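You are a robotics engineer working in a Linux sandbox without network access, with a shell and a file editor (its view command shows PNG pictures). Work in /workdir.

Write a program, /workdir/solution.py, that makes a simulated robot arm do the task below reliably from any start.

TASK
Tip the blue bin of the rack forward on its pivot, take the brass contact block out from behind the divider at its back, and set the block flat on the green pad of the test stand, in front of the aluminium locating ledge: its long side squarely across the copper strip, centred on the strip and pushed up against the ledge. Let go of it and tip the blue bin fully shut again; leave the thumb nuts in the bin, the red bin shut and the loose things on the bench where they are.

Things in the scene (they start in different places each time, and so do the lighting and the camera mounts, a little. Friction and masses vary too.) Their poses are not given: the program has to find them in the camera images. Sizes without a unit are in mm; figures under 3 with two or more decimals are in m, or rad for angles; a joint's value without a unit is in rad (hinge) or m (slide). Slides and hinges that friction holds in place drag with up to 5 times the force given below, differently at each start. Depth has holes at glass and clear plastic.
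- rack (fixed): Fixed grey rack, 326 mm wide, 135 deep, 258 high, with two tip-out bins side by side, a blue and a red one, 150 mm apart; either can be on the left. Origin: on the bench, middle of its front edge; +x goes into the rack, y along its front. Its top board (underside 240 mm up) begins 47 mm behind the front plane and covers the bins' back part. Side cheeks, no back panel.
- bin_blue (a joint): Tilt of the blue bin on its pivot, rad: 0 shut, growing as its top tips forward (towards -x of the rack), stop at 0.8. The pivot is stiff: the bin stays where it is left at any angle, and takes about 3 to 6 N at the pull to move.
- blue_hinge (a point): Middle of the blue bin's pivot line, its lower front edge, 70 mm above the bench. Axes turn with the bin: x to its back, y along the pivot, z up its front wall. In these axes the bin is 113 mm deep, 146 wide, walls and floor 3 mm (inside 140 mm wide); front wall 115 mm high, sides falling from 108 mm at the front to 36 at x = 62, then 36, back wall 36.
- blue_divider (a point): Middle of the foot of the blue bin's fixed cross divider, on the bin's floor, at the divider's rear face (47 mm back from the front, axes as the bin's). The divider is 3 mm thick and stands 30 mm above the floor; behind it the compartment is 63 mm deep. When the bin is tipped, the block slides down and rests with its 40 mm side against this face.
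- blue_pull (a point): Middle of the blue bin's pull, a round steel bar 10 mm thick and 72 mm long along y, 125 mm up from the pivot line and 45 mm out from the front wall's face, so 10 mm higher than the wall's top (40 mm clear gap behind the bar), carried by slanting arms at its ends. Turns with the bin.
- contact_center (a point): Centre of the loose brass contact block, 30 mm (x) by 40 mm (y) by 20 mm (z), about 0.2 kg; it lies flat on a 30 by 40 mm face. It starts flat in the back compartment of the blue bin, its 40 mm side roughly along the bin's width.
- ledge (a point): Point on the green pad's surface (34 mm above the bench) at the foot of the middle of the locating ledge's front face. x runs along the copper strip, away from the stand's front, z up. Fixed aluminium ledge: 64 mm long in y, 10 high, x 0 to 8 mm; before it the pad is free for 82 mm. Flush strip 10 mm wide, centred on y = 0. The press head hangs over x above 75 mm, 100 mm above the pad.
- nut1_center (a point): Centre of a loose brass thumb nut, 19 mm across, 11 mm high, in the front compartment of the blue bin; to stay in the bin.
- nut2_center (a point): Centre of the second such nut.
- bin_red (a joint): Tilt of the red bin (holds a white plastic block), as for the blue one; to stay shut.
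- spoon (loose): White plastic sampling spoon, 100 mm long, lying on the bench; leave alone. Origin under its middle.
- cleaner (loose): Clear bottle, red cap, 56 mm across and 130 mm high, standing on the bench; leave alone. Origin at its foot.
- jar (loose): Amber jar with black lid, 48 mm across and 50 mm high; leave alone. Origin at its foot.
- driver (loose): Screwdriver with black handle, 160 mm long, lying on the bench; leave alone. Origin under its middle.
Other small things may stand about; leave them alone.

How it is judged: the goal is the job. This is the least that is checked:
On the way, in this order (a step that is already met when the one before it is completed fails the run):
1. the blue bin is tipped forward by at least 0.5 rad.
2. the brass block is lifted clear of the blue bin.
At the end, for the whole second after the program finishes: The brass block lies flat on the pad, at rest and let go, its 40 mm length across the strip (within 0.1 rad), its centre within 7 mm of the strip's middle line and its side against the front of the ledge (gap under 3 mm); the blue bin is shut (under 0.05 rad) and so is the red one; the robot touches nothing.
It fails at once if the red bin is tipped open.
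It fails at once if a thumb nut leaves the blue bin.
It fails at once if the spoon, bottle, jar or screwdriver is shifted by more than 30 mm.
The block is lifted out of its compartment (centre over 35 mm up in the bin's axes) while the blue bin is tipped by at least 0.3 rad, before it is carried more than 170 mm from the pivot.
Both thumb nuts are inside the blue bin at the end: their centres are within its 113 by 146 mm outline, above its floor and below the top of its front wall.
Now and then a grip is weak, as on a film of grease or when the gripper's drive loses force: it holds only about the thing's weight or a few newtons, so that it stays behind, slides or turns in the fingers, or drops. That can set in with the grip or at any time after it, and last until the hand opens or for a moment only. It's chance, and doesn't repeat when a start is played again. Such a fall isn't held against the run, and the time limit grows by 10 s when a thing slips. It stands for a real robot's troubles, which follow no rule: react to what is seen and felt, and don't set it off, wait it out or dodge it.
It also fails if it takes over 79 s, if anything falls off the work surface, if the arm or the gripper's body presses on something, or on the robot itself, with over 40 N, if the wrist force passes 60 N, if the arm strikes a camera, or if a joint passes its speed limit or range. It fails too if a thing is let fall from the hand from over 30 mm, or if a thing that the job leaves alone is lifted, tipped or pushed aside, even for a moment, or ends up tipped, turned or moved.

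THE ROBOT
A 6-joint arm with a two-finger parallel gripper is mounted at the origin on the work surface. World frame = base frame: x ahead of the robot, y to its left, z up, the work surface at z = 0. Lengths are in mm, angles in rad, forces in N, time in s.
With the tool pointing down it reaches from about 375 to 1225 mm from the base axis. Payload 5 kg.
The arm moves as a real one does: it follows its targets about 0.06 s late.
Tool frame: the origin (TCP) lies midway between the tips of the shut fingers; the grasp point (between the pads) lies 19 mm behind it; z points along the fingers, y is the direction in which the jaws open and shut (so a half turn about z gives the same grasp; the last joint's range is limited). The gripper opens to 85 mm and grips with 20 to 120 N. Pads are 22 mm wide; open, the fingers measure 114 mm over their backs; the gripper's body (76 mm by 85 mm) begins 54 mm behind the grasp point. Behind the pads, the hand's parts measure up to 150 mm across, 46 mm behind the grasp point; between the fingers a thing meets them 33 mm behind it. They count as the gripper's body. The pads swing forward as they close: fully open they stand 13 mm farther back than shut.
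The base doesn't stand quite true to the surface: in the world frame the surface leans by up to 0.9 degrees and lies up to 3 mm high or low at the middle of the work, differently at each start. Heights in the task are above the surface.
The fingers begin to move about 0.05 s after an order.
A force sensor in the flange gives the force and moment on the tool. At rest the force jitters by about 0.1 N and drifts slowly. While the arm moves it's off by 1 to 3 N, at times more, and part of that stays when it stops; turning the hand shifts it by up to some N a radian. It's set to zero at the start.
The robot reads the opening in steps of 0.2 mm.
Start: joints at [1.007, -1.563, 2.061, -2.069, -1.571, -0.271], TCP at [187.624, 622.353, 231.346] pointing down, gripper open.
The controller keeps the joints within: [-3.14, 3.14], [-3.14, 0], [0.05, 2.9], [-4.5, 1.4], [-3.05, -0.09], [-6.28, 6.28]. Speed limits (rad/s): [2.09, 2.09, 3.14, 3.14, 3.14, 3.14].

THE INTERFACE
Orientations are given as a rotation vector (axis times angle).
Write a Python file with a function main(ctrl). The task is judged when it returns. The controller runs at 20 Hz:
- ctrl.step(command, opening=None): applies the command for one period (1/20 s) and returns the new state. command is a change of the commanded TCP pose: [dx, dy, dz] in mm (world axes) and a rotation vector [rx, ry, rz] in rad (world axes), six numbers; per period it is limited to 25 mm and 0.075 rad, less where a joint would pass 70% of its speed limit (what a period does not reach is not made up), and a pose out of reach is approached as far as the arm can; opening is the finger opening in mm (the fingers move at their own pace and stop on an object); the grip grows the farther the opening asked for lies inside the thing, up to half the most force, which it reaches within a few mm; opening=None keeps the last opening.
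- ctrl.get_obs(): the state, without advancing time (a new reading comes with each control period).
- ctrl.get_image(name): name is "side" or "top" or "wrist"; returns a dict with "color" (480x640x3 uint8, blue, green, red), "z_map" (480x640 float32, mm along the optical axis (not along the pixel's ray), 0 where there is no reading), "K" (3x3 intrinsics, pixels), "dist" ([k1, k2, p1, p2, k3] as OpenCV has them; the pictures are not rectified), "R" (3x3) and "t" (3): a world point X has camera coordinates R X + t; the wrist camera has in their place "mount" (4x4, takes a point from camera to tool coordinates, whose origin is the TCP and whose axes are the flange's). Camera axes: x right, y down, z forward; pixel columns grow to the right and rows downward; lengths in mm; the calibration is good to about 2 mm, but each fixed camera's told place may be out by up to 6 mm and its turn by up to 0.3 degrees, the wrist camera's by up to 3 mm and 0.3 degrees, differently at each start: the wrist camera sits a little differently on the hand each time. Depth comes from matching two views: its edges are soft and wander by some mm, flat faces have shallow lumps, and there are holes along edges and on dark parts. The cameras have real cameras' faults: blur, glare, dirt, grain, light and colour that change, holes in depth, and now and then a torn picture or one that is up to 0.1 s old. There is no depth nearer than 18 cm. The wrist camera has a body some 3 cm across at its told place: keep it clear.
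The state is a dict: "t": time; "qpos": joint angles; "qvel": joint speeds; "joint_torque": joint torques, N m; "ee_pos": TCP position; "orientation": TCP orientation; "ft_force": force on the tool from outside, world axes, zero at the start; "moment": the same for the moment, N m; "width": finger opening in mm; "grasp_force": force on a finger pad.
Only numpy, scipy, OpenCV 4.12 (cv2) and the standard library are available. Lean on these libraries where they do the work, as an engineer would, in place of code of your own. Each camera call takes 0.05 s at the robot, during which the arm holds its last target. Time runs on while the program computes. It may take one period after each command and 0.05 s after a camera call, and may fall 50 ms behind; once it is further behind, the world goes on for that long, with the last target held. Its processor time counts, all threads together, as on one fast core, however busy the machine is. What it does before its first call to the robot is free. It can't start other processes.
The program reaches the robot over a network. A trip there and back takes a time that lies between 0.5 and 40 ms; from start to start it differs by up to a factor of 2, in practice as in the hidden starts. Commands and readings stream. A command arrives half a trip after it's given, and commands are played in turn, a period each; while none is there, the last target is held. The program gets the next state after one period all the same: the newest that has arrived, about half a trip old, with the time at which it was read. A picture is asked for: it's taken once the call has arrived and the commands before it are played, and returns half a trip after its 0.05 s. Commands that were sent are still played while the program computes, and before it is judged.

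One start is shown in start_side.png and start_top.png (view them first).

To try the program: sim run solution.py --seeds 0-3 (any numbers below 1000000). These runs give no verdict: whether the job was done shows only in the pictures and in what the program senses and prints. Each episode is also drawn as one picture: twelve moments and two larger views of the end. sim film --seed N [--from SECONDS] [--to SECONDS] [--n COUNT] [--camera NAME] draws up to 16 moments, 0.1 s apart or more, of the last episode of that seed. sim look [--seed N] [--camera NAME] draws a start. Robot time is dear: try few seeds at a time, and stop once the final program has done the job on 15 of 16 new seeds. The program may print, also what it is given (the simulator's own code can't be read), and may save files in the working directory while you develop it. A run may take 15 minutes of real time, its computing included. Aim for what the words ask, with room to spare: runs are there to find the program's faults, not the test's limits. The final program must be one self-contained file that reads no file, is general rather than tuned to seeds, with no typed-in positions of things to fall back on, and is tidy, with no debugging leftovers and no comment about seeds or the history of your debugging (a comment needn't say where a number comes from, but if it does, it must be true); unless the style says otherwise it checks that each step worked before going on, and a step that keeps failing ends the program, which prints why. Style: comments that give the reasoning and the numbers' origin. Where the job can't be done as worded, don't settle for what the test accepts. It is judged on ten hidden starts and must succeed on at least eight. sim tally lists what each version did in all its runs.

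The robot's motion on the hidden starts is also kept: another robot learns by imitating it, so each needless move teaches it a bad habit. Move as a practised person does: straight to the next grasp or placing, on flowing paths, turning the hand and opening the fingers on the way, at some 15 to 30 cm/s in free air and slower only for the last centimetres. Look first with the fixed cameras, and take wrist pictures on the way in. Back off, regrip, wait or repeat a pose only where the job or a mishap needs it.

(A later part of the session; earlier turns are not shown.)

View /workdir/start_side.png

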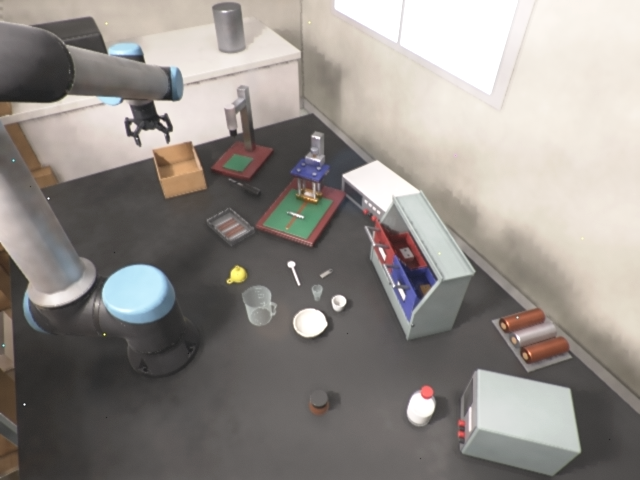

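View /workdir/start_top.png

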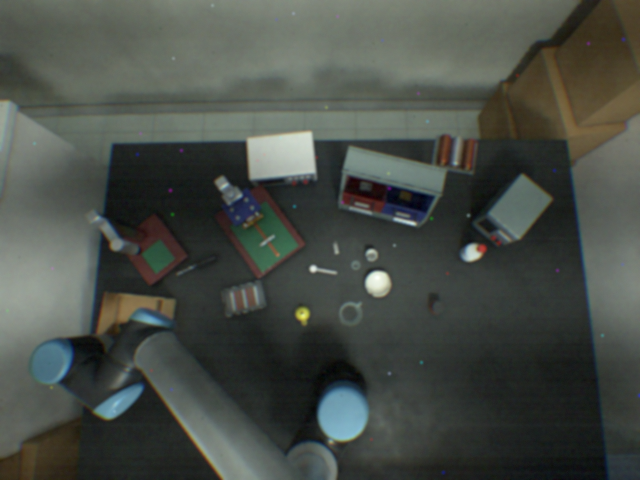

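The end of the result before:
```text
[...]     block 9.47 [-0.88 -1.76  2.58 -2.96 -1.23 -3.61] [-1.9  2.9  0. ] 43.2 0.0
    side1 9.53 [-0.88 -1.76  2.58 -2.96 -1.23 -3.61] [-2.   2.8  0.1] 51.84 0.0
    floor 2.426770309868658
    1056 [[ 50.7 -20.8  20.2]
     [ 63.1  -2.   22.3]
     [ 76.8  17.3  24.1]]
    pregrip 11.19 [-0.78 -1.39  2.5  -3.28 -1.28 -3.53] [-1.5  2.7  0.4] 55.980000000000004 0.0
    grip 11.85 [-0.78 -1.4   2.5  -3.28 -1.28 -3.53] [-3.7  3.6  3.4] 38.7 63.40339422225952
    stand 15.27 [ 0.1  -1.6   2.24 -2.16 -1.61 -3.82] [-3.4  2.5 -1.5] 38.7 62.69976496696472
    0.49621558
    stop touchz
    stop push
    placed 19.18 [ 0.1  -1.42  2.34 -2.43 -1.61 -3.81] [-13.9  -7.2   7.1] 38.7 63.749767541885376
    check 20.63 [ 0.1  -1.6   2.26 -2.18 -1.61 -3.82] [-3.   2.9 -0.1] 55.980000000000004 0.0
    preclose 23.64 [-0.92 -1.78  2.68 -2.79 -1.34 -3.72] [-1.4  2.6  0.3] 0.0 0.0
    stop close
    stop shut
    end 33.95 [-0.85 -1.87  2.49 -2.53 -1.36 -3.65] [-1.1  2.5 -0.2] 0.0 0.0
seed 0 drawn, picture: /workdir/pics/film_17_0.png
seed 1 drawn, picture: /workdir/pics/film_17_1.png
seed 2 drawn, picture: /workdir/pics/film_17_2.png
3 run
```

```bash
cd /workdir; cat > t.py <<'E'
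np.set_printoptions(suppress=True,linewidth=200)
A=[]
for i in range(3):
    l=pickle.load(open(f'data/f{i}.pkl','rb')); print('=====',i)
    last=None
    for tag,o,T in l['tr']:
        if tag!=last: f0=prev if last is not None else 0; k=0
        last=tag; prev=o['ft_force']; k+=1
        F=l['le'] if tag in('touchz','push','open') else l['h']
        f=F[:3,:3].T@(o['ft_force']-f0)
        if (tag in('pull','close') and (i==0 or k%3==0)) or (tag in('touch','touchz','push','shut') and np.linalg.norm(f)>1.5 and k<30) or (i==0 and tag in('grip','open')):
            print(tag,k,apply(inv(F),o['ee_pos']).round(1),apply(inv(F),T[:3,3]).round(1),f.round(1),round(o['width'],1),round(o['grasp_force']))
    A+= [l[n][0]['color'] for n in('pulled','block','grip','stand','check','end')]
sheet(A[:6]+A[12:],3)
E
cat base.py per.py dbg.py t.py > tt.py; python3 tt.py
```

View /workdir/pics/a.png

View /workdir/pics/film_17_1.png

```text
===== 0
touch 14 [-24.8   0.  117.4] [-25.4   0.  117.1] [ 5.3  0.5 -0.7] 0.0 2
touch 15 [-25.   -0.  117.5] [-25.8   0.  116.9] [12.4  0.7 -4.5] 0.0 4
touch 16 [-25.3  -0.  117.4] [-26.3   0.  116.8] [12.2  0.6 -5.3] 0.0 4
touch 17 [-25.7  -0.  117.2] [-26.8   0.  116.6] [12.3  1.  -4.1] 0.0 5
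touch 18 [-26.1  -0.  117.1] [-27.2   0.  116.4] [12.   0.9 -4.1] 0.0 5
touch 19 [-26.5  -0.  116.9] [-27.5   0.  116.3] [11.5  1.  -3.6] 0.0 5
touch 20 [-26.8  -0.  116.8] [-27.7   0.  116.2] [11.9  0.9 -3.7] 0.0 5
touch 21 [-27.1  -0.  116.8] [-27.9   0.  116.1] [12.3  0.9 -3.6] 0.0 5
touch 22 [-27.3  -0.  116.7] [-28.2   0.  116. ] [12.1  1.2 -3.6] 0.0 5
touch 23 [-27.5  -0.  116.6] [-28.2   0.  116. ] [11.9  1.1 -3.5] 0.0 5
touch 24 [-27.5  -0.  116.6] [-28.2   0.  116. ] [12.   1.1 -3.3] 0.0 5
touch 25 [-27.5  -0.  116.6] [-28.2   0.  116. ] [12.2  1.2 -3.5] 0.0 5
pull 1 [-27.6  -0.  116.6] [-28.9   0.  115.7] [0.8 0.5 0.2] 0.0 5
pull 2 [-28.3  -0.  116.3] [-31.1   0.  114.7] [0.7 0.5 0.8] 0.0 5
pull 3 [-30.1  -0.  115.6] [-34.8   0.  113.1] [0.4 1.5 3. ] 0.0 5
pull 4 [-33.3  -0.  114.2] [-39.8   0.  110.6] [-0.7  1.2  6.3] 0.0 5
pull 5 [-37.8  -0.  112.2] [-45.3   0.  107.6] [-3.2  0.9 11. ] 0.0 5
pull 6 [-42.9  -0.  109.6] [-50.6   0.  104.4] [-7.5  0.5 16.4] 0.0 5
pull 7 [-48.2  -0.  106.6] [-55.8   0.  101. ] [-7.5 -1.1 15.3] -0.0 4
pull 8 [-53.4  -0.1 103.2] [-60.8   0.   97.3] [-7.3 -0.7 15.5] -0.0 4
pull 9 [-58.6  -0.1  99.5] [-65.6   0.   93.3] [-7.5 -0.6 13.5] -0.0 4
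pull 10 [-63.5  -0.1  95.5] [-70.3   0.   89.2] [-7.6 -0.3 13.5] -0.0 4
pull 11 [-68.2  -0.1  91.4] [-74.7   0.   84.8] [-8.8 -1.5 12.8] -0.0 4
pull 12 [-72.7  -0.1  87. ] [-78.9   0.   80.2] [-9.1 -2.1 12.2] -0.0 4
pull 13 [-77.   -0.1  82.3] [-82.9   0.   75.4] [-8.2 -1.6 12.3] -0.0 3
pull 14 [-81.1  -0.1  77.6] [-86.7   0.   70.5] [-7.1 -0.9 12.1] -0.0 3
pull 15 [-85.   -0.1  72.5] [-90.3   0.   65.4] [-6.5 -0.4 12.9] -0.0 3
pull 16 [-88.5  -0.1  67.5] [-93.3   0.   60.6] [-8.4 -1.1 11.9] -0.0 3
pull 17 [-91.7  -0.1  62.7] [-95.3  -0.   57.2] [-9.2 -1.2 10.5] -0.0 3
pull 18 [-94.1  -0.1  58.9] [-96.5  -0.   55.1] [-8.  -0.6 11.1] -0.0 3
pull 19 [-95.4  -0.1  56.5] [-96.9   0.   54.4] [-9.3 -0.8 11.8] -0.0 3
pull 20 [-96.1  -0.   55.4] [-96.9   0.   54.4] [-9.3 -0.6 11.2] -0.0 3
pull 21 [-96.2  -0.   55.1] [-96.9   0.   54.4] [-8.8 -0.4 10.8] -0.0 3
pull 22 [-96.2  -0.1  55.1] [-96.9   0.   54.4] [-9.  -0.8 10.1] -0.0 3
grip 1 [42.1 -4.2 45.9] [42.1 -4.2 45.9] [ 0.1  0.1 -0. ] 56.0 0
grip 2 [42.1 -4.2 45.9] [42.1 -4.2 45.9] [ 0.   0.2 -0.2] 51.3 0
grip 3 [42.1 -4.2 45.9] [42.1 -4.2 45.9] [ 0.   0.1 -0.2] 44.1 0
grip 4 [42.1 -4.2 46. ] [42.1 -4.2 45.9] [-6.7 -0.6  6.4] 38.5 63
grip 5 [42.1 -4.2 46. ] [42.1 -4.2 45.9] [-3.8 -0.2  4.3] 38.5 62
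grip 6 [42.1 -4.2 46. ] [42.1 -4.2 45.9] [-3.9 -0.3  4. ] 38.5 62
grip 7 [42.1 -4.2 46. ] [42.1 -4.2 45.9] [-3.8 -0.4  4.2] 38.5 62
grip 8 [42.1 -4.2 46. ] [42.1 -4.2 45.9] [-3.8 -0.3  4.2] 38.5 62
grip 9 [42.1 -4.2 46. ] [42.1 -4.2 45.9] [-3.8 -0.1  4.4] 38.5 62
grip 10 [42.1 -4.2 46. ] [42.1 -4.2 45.9] [-3.6 -0.3  4.1] 38.5 62
grip 11 [42.1 -4.2 46. ] [42.1 -4.2 45.9] [-3.6 -0.1  4.2] 38.5 62
grip 12 [42.1 -4.2 46. ] [42.1 -4.2 45.9] [-3.8 -0.3  4.2] 38.5 62
touchz 19 [-20.    0.    3.6] [-20.   -0.    3.2] [-0.8  0.7  8.1] 38.5 62
touchz 20 [-19.8  -0.1   3.6] [-20.   -0.    3.2] [-1.3  0.7 10.8] 38.5 63
touchz 21 [-19.6  -0.2   3.6] [-20.   -0.    3.2] [-1.   0.8 10. ] 38.5 63
touchz 22 [-19.7  -0.2   3.5] [-20.   -0.    3.2] [-0.9  0.6  9.4] 38.5 62
touchz 23 [-19.7  -0.2   3.6] [-20.   -0.    3.5] [0.6 0.2 6.4] 38.5 62
open 1 [-11.    0.1   4.1] [-10.9   0.    4.2] [-0.2  0.1 -0.1] 38.5 61
open 2 [-11.1   0.1   4.1] [-10.9   0.    4.2] [-0.2  0.   2.4] 43.2 0
open 3 [-10.9   0.    4.2] [-10.9   0.    4.2] [-0.3  0.1  2.2] 50.6 0
open 4 [-10.9   0.    4.2] [-10.9   0.    4.2] [-0.   0.3  2.1] 55.6 0
open 5 [-10.9   0.    4.2] [-10.9   0.    4.2] [-0.1  0.   2.1] 56.0 0
open 6 [-10.9   0.    4.2] [-10.9   0.    4.2] [-0.2  0.2  2. ] 56.0 0
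open 7 [-10.9   0.    4.2] [-10.9   0.    4.2] [-0.2  0.3  2.1] 56.0 0
open 8 [-10.9   0.    4.2] [-10.9   0.    4.2] [-0.2 -0.1  2. ] 56.0 0
close 1 [-132.8    0.    39.2] [-132.2    0.    39.8] [-0.2 -0.2 -0.3] 0.0 0
close 2 [-132.3    0.    39.6] [-130.2    0.    41.4] [-0.8 -0.2 -0.4] 0.0 0
close 3 [-130.6    0.1   41. ] [-126.9    0.    44.3] [-0.7  0.1 -1.5] 0.0 0
close 4 [-127.7    0.    43.6] [-122.8    0.    48.7] [ 0.1  0.6 -1.8] 0.0 0
close 5 [-124.2    0.    47.3] [-119.    0.   54.] [-28.7  -0.1   6.6] -0.0 12
close 6 [-121.7    0.1   51.2] [-115.3    0.    59.3] [-50.8  -3.8  19.4] -0.0 19
close 7 [-118.8    0.1   55.6] [-115.3    0.    59.3] [-30.2  -1.7  11.9] -0.0 11
close 8 [-116.9    0.1   57.9] [-115.3    0.    59.3] [-41.6  -3.6  20.7] -0.0 16
close 9 [-116.9    0.1   58.1] [-115.3    0.    59.3] [-36.4  -3.5  16. ] -0.0 14
shut 1 [-116.9    0.1   58.1] [-115.2    0.    59.4] [ 2.3  0.2 -1. ] -0.0 13
shut 3 [-116.8    0.1   58.1] [-114.9    0.    59.5] [-2.2 -0.2  1.4] -0.0 14
shut 4 [-116.7    0.1   58.1] [-114.8    0.    59.6] [-3.8 -0.   2. ] -0.0 15
shut 5 [-116.7    0.1   58.1] [-114.7    0.    59.7] [-5.2 -0.3  2.7] -0.0 16
shut 6 [-116.6    0.1   58.2] [-114.6    0.    59.8] [-7.1 -0.4  3.7] -0.0 16
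shut 7 [-116.6    0.1   58.2] [-114.4    0.    59.9] [-9.  -0.4  5. ] -0.0 17
shut 8 [-116.3    0.2   58.4] [-114.2    0.    60.1] [ 3.9  1.3 -3. ] -0.0 12
shut 9 [-116.     0.2   58.7] [-113.9    0.    60.3] [-2.7  0.7  1.7] -0.0 15
shut 10 [-115.8    0.2   58.8] [-113.7    0.    60.5] [-6.1  0.2  4.4] -0.0 16
shut 11 [-115.4    0.2   59. ] [-113.4    0.    60.6] [ 3.   1.  -2.3] -0.0 13
shut 12 [-115.2    0.2   59.2] [-113.2    0.    60.8] [-2.9  0.4  2. ] -0.0 14
shut 13 [-115.     0.2   59.4] [-112.9    0.    61. ] [10.2  2.1 -6.3] -0.0 10
shut 14 [-114.6    0.2   59.7] [-112.7    0.    61.2] [ 2.   1.6 -0.7] -0.0 13
shut 15 [-114.4    0.2   59.8] [-112.5    0.    61.3] [-2.   1.3  2.1] -0.0 14
shut 16 [-114.1    0.2   60. ] [-112.2    0.    61.5] [ 6.8  2.  -4.2] -0.0 11
shut 17 [-113.8    0.2   60.2] [-112.     0.    61.7] [1.6 2.  0. ] -0.0 13
shut 18 [-113.6    0.2   60.4] [-111.7    0.    61.9] [11.6  2.5 -7.7] -0.0 9
shut 19 [-113.3    0.2   60.6] [-111.5    0.    62. ] [ 4.3  2.3 -2.5] -0.0 12
shut 20 [-113.     0.2   60.8] [-111.2    0.    62.2] [0.7 2.  0.3] -0.0 13
shut 21 [-112.8    0.2   61. ] [-111.     0.    62.4] [ 8.   2.6 -4.3] -0.0 11
shut 22 [-112.5    0.2   61.2] [-110.8    0.    62.6] [ 3.2  2.2 -0.9] -0.0 12
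shut 23 [-112.3    0.2   61.4] [-110.5    0.    62.7] [11.6  2.6 -6.3] -0.0 10
shut 24 [-112.     0.2   61.5] [-110.3    0.    62.9] [ 5.8  2.4 -2.4] -0.0 12
shut 25 [-111.8    0.2   61.7] [-110.     0.    63.1] [11.3  2.2 -7. ] -0.0 9
shut 26 [-111.4    0.2   61.9] [-109.8    0.    63.3] [ 7.4  2.6 -3.3] -0.0 11
shut 27 [-111.2    0.2   62.1] [-109.5    0.    63.4] [ 3.6  2.1 -0.4] -0.0 12
shut 28 [-110.9    0.2   62.3] [-109.3    0.    63.6] [ 9.   2.6 -4.5] -0.0 10
shut 29 [-110.7    0.2   62.5] [-109.1    0.    63.8] [ 5.   2.7 -1.3] -0.0 12
===== 1
touch 14 [-24.7  -0.  117.6] [-25.4   0.  117.1] [10.1  0.2 -3. ] 0.0 4
touch 15 [-25.   -0.  117.4] [-25.8   0.  116.9] [ 9.6 -0.3 -3.7] 0.0 4
touch 16 [-25.4  -0.  117.3] [-26.3  -0.  116.8] [10.2 -0.1 -2.9] 0.0 4
touch 17 [-25.9  -0.  117.2] [-26.8   0.  116.6] [10.1  0.5 -2.6] 0.0 4
touch 18 [-26.3  -0.  117. ] [-27.2   0.  116.4] [ 9.8  0.7 -2.3] 0.0 4
touch 19 [-26.7  -0.  116.8] [-27.5   0.  116.3] [ 9.5  0.7 -2.1] 0.0 4
touch 20 [-27.   -0.  116.8] [-27.7   0.  116.2] [ 9.5  0.7 -1.7] 0.0 4
touch 21 [-27.2  -0.  116.7] [-27.9   0.  116.1] [ 9.5  0.8 -1.9] 0.0 4
touch 22 [-27.4  -0.  116.6] [-28.2   0.  116. ] [ 9.1  0.8 -1.9] 0.0 4
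touch 23 [-27.6  -0.  116.5] [-28.2   0.  116. ] [ 9.1  0.7 -1.4] 0.0 4
touch 24 [-27.6  -0.  116.5] [-28.2   0.  116. ] [ 9.3  0.8 -1.6] 0.0 4
touch 25 [-27.7  -0.  116.5] [-28.2   0.  116. ] [ 9.2  0.7 -1.8] 0.0 4
pull 3 [-30.7  -0.1 115.3] [-34.8   0.  113.1] [0.4 1.7 3.9] 0.0 4
pull 6 [-44.1  -0.2 108.9] [-50.6   0.  104.4] [-4.9  2.1 10.9] 0.0 4
pull 9 [-59.7  -0.4  98.5] [-65.6   0.   93.3] [-5.9  0.5 11.6] -0.0 4
pull 12 [-73.7  -0.4  86. ] [-78.9  -0.   80.2] [-5.9 -0.4 10. ] -0.0 3
pull 15 [-85.9  -0.4  71.5] [-90.3   0.   65.4] [-6.4 -1.7  8.2] -0.0 3
pull 18 [-94.6  -0.3  58.2] [-96.5  -0.   55.1] [-7.1 -2.9  7.3] -0.0 3
pull 21 [-96.4  -0.3  55. ] [-96.9   0.   54.4] [-6.9 -1.4  7.9] -0.0 2
touchz 17 [-20.1   0.    4. ] [-20.    0.    3.8] [-1.2  0.8  7.2] 38.5 63
touchz 18 [-19.9  -0.1   4. ] [-20.    0.    3.8] [-1.1  0.6  8.6] 38.5 63
touchz 19 [-19.8  -0.1   4. ] [-20.    0.    3.8] [-1.2  0.6  7.9] 38.5 63
touchz 20 [-19.8  -0.1   4. ] [-20.    0.    3.8] [-1.1  0.5  7.4] 38.5 63
touchz 21 [-19.8  -0.1   4.1] [-20.    0.    4.1] [ 0.9 -0.4  3.3] 38.5 63
push 20 [-15.6   0.1   4.6] [-15.    0.    4.8] [-4.7 -0.9  1. ] 38.5 62
push 21 [-15.5   0.2   4.5] [-14.7   0.    4.8] [-7.6 -1.2  1.3] 38.5 62
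push 22 [-15.5   0.2   4.3] [-14.4   0.    4.8] [-10.5  -1.3   1.8] 38.5 62
push 23 [-15.4   0.3   4.2] [-14.4   0.    4.8] [-13.8  -1.    6.3] 38.5 63
push 24 [-15.4   0.3   4.2] [-14.4   0.    4.8] [-13.8  -0.8   5.8] 38.5 63
push 25 [-15.4   0.3   4.3] [-14.4   0.    4.8] [-13.5  -1.    5.6] 38.5 63
close 3 [-130.1    0.1   41.4] [-126.9    0.    44.3] [-1.2  0.4 -1.2] 0.0 0
close 6 [-120.8    0.2   52.4] [-115.3    0.    59.3] [-63.1  -0.6  29.6] -0.0 23
close 9 [-116.     0.1   58.8] [-115.3    0.    59.3] [-28.2  -0.3  13.2] -0.0 10
shut 1 [-116.     0.1   58.8] [-115.2    0.    59.4] [ 1.6 -0.2 -0.7] -0.0 10
shut 3 [-115.9    0.1   58.8] [-114.9    0.    59.5] [-2.5 -0.2  0.8] -0.0 11
shut 4 [-115.9    0.1   58.8] [-114.8    0.    59.6] [-4.3 -0.3  1.2] -0.0 12
shut 5 [-115.8    0.1   58.9] [-114.7    0.    59.7] [-6.2 -0.   2.5] -0.0 12
shut 6 [-115.7    0.1   58.9] [-114.6    0.    59.8] [-7.9 -0.2  3.6] -0.0 13
shut 7 [-115.6    0.1   59. ] [-114.4    0.    59.9] [-9.6  0.3  4.9] -0.0 14
shut 8 [-115.5    0.1   59.1] [-114.2    0.    60.1] [ 2.6 -0.9 -4.6] -0.0 10
shut 9 [-115.1    0.1   59.4] [-113.9    0.    60.3] [-3.6 -0.4  1.4] -0.0 12
shut 10 [-114.9    0.1   59.5] [-113.7    0.    60.5] [-7.7 -0.3  4.3] -0.0 13
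shut 11 [-114.6    0.1   59.7] [-113.4    0.    60.6] [ 2.5 -1.1 -3.1] -0.0 10
shut 12 [-114.3    0.1   59.9] [-113.2    0.    60.8] [-3.1 -0.3  1. ] -0.0 11
shut 13 [-114.1    0.1   60.1] [-112.9   -0.    61. ] [-6.9  0.6  3.9] -0.0 13
shut 14 [-113.8    0.1   60.3] [-112.7    0.    61.2] [ 1.9 -0.7 -2.1] -0.0 10
shut 15 [-113.6    0.1   60.5] [-112.5    0.    61.3] [-3.2 -0.3  1.1] -0.0 11
shut 16 [-113.4    0.1   60.6] [-112.2    0.    61.5] [ 4.1 -1.1 -4.8] -0.0 8
shut 18 [-112.8    0.    61. ] [-111.7    0.    61.9] [-3.6  0.   2. ] -0.0 11
shut 19 [-112.6    0.1   61.2] [-111.5    0.    62. ] [ 4.1 -1.1 -3.5] -0.0 9
shut 21 [-112.1    0.    61.6] [-111.     0.    62.4] [ 2.3 -1.  -4. ] -0.0 9
shut 22 [-111.8    0.1   61.8] [-110.8    0.    62.6] [ 2.  -0.6 -2. ] -0.0 10
shut 23 [-111.6    0.    62. ] [-110.5    0.    62.7] [-1.3  0.1  0.8] -0.0 11
shut 24 [-111.3    0.    62.1] [-110.3    0.    62.9] [ 4.7 -0.6 -3.8] -0.0 9
shut 26 [-110.8    0.1   62.5] [-109.8    0.    63.3] [ 7.  -0.4 -5.8] -0.0 8
shut 27 [-110.5    0.    62.7] [-109.5    0.    63.4] [ 2.7 -0.2 -1.6] -0.0 9
shut 28 [-110.3    0.    62.9] [-109.3    0.    63.6] [ 1.9 -0.2 -1.9] -0.0 10
shut 29 [-110.     0.    63.1] [-109.1   -0.    63.8] [ 4.2 -0.2 -3. ] -0.0 9
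===== 2
touch 13 [-24.3   0.  117.5] [-24.9  -0.  117.3] [ 1.8  0.4 -0.1] 0.0 1
touch 14 [-24.6  -0.  117.6] [-25.4  -0.  117.1] [ 7.8  1.1 -2.8] 0.0 3
touch 15 [-25.   -0.  117.4] [-25.8  -0.  116.9] [ 8.   1.  -2.6] 0.0 3
touch 16 [-25.4  -0.  117.3] [-26.3  -0.  116.8] [ 7.9  0.4 -2.1] 0.0 3
touch 17 [-25.9  -0.  117.1] [-26.8  -0.  116.6] [ 8.2  0.6 -1.9] 0.0 3
touch 18 [-26.3  -0.  117. ] [-27.2  -0.  116.4] [ 7.5  1.2 -1.4] 0.0 3
touch 19 [-26.7  -0.  116.8] [-27.5  -0.  116.3] [ 7.1  0.5 -1.2] 0.0 3
touch 20 [-27.   -0.  116.7] [-27.7  -0.  116.2] [ 7.3  0.8 -0.7] 0.0 3
touch 21 [-27.2  -0.  116.6] [-27.9  -0.  116.1] [ 7.1  0.6 -1.2] 0.0 3
touch 22 [-27.5  -0.  116.5] [-28.2  -0.  116. ] [ 7.4  0.9 -0.9] 0.0 3
touch 23 [-27.7  -0.  116.5] [-28.2  -0.  116. ] [ 6.7  0.4 -0.8] 0.0 3
touch 24 [-27.7  -0.  116.4] [-28.2  -0.  116. ] [ 6.9  0.8 -0.8] 0.0 3
touch 25 [-27.7  -0.  116.4] [-28.2  -0.  116. ] [ 7.1  0.9 -0.7] 0.0 3
pull 3 [-30.3  -0.1 115.4] [-34.8  -0.  113.1] [1.  1.8 3.1] 0.0 3
pull 6 [-43.3  -0.2 109.2] [-50.6  -0.  104.4] [-2.4  1.   8.6] -0.0 3
pull 9 [-59.1  -0.3  98.9] [-65.6   0.   93.3] [-2.8 -0.2  8.4] -0.0 3
pull 12 [-73.2  -0.3  86.4] [-78.9  -0.   80.2] [-3.9 -1.   7.3] -0.0 2
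pull 15 [-85.4  -0.3  72.1] [-90.3  -0.   65.4] [-4.4 -1.5  6. ] -0.0 2
pull 18 [-94.5  -0.2  58.4] [-96.5   0.   55.1] [-4.8 -2.2  4.9] -0.0 2
pull 21 [-96.6  -0.2  54.8] [-96.9  -0.   54.4] [-5.  -1.7  4.4] -0.0 2
touchz 20 [-20.1   0.1   3.3] [-20.    0.    3.1] [-1.1  0.9  3.8] 38.7 63
touchz 21 [-19.9  -0.1   3.2] [-20.   -0.    2.8] [-1.8  1.5  9.7] 38.7 64
touchz 22 [-19.7  -0.3   3.2] [-20.   -0.    2.8] [-2.   1.7 13.6] 38.7 64
touchz 23 [-19.6  -0.3   3.2] [-20.   -0.    2.8] [-2.1  1.6 12.5] 38.7 64
touchz 24 [-19.6  -0.3   3.2] [-20.   -0.    2.8] [-2.   1.6 11.9] 38.7 64
touchz 25 [-19.6  -0.3   3.3] [-20.   -0.    3.1] [-0.2  0.1  6.9] 38.7 64
push 20 [-15.5   0.1   3.6] [-15.   -0.    3.8] [-4.1 -0.3  0.7] 38.7 63
push 21 [-15.5   0.1   3.5] [-14.7   0.    3.8] [-7.  -0.3  1.2] 38.7 63
push 22 [-15.4   0.2   3.4] [-14.4   0.    3.8] [-10.9   0.1   4.9] 38.7 63
push 23 [-15.4   0.2   3.4] [-14.4   0.    3.8] [-15.5   1.   10. ] 38.7 64
push 24 [-15.4   0.2   3.4] [-14.4   0.    3.8] [-15.3   0.7   9.7] 38.7 64
push 25 [-15.4   0.2   3.4] [-14.4   0.    3.8] [-14.9   0.5   9. ] 38.7 64
close 3 [-130.5    0.1   41. ] [-126.9   -0.    44.3] [-1.1  0.5 -0.1] 0.0 0
close 6 [-121.4    0.2   51.5] [-115.3   -0.    59.3] [-65.4  -2.3  30. ] -0.0 24
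close 9 [-115.7    0.1   59. ] [-115.3   -0.    59.3] [-17.5   0.9   7.5] -0.0 6
shut 1 [-115.7    0.1   59. ] [-115.2   -0.    59.4] [ 3.8 -0.6 -1.9] -0.0 5
shut 2 [-115.7    0.1   59. ] [-115.1   -0.    59.5] [ 2.  -0.6 -1.1] -0.0 6
shut 4 [-115.6    0.1   59. ] [-114.8   -0.    59.6] [-1.9 -0.6  0.3] -0.0 7
shut 5 [-115.5    0.1   59. ] [-114.7   -0.    59.7] [-3.5 -0.8  1.5] -0.0 8
shut 6 [-115.4    0.1   59.1] [-114.6   -0.    59.8] [-5.  -0.7  2.5] -0.0 8
shut 7 [-115.3    0.1   59.2] [-114.4   -0.    59.9] [-6.7 -0.6  3.7] -0.0 9
shut 8 [-115.2    0.1   59.3] [-114.2   -0.    60.1] [-8.9 -0.5  5.5] -0.0 10
shut 9 [-115.     0.1   59.5] [-113.9   -0.    60.3] [-1.4 -1.2  0.9] -0.0 7
shut 10 [-114.7    0.1   59.6] [-113.7   -0.    60.5] [-6.2 -0.5  4. ] -0.0 9
shut 11 [-114.5    0.1   59.8] [-113.4   -0.    60.6] [ 1.3 -1.3 -1.9] -0.0 6
shut 12 [-114.2    0.1   60.1] [-113.2    0.    60.8] [-4.2 -1.   2.5] -0.0 8
shut 13 [-114.     0.1   60.2] [-112.9   -0.    61. ] [-5.9 -1.1  2.5] -0.0 9
shut 14 [-113.7    0.1   60.4] [-112.7   -0.    61.2] [-2.4 -1.   1.2] -0.0 7
shut 15 [-113.4    0.1   60.6] [-112.5   -0.    61.3] [-6.6 -0.4  4.1] -0.0 9
shut 17 [-112.9    0.1   61. ] [-112.    -0.    61.7] [-4.9 -0.3  3.1] -0.0 8
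shut 19 [-112.4    0.1   61.3] [-111.5   -0.    62. ] [-4.2 -0.4  2.4] -0.0 8
shut 20 [-112.2    0.1   61.5] [-111.2   -0.    62.2] [ 0.7 -1.3 -0.8] -0.0 6
shut 21 [-111.9    0.1   61.7] [-111.    -0.    62.4] [-3.2 -0.1  2.1] -0.0 8
shut 22 [-111.6    0.1   61.9] [-110.8   -0.    62.6] [ 1.1 -0.7 -1.1] -0.0 6
shut 23 [-111.4    0.1   62. ] [-110.5   -0.    62.7] [-2.6 -0.5  1.9] -0.0 7
shut 24 [-111.1    0.1   62.2] [-110.3   -0.    62.9] [ 0.8 -0.7 -1.4] -0.0 6
shut 25 [-110.9    0.1   62.4] [-110.    -0.    63.1] [-2.7 -0.9  1.4] -0.0 7
shut 29 [-109.9    0.1   63.1] [-109.1   -0.    63.8] [ 3.3 -1.1 -2.5] -0.0 5
```

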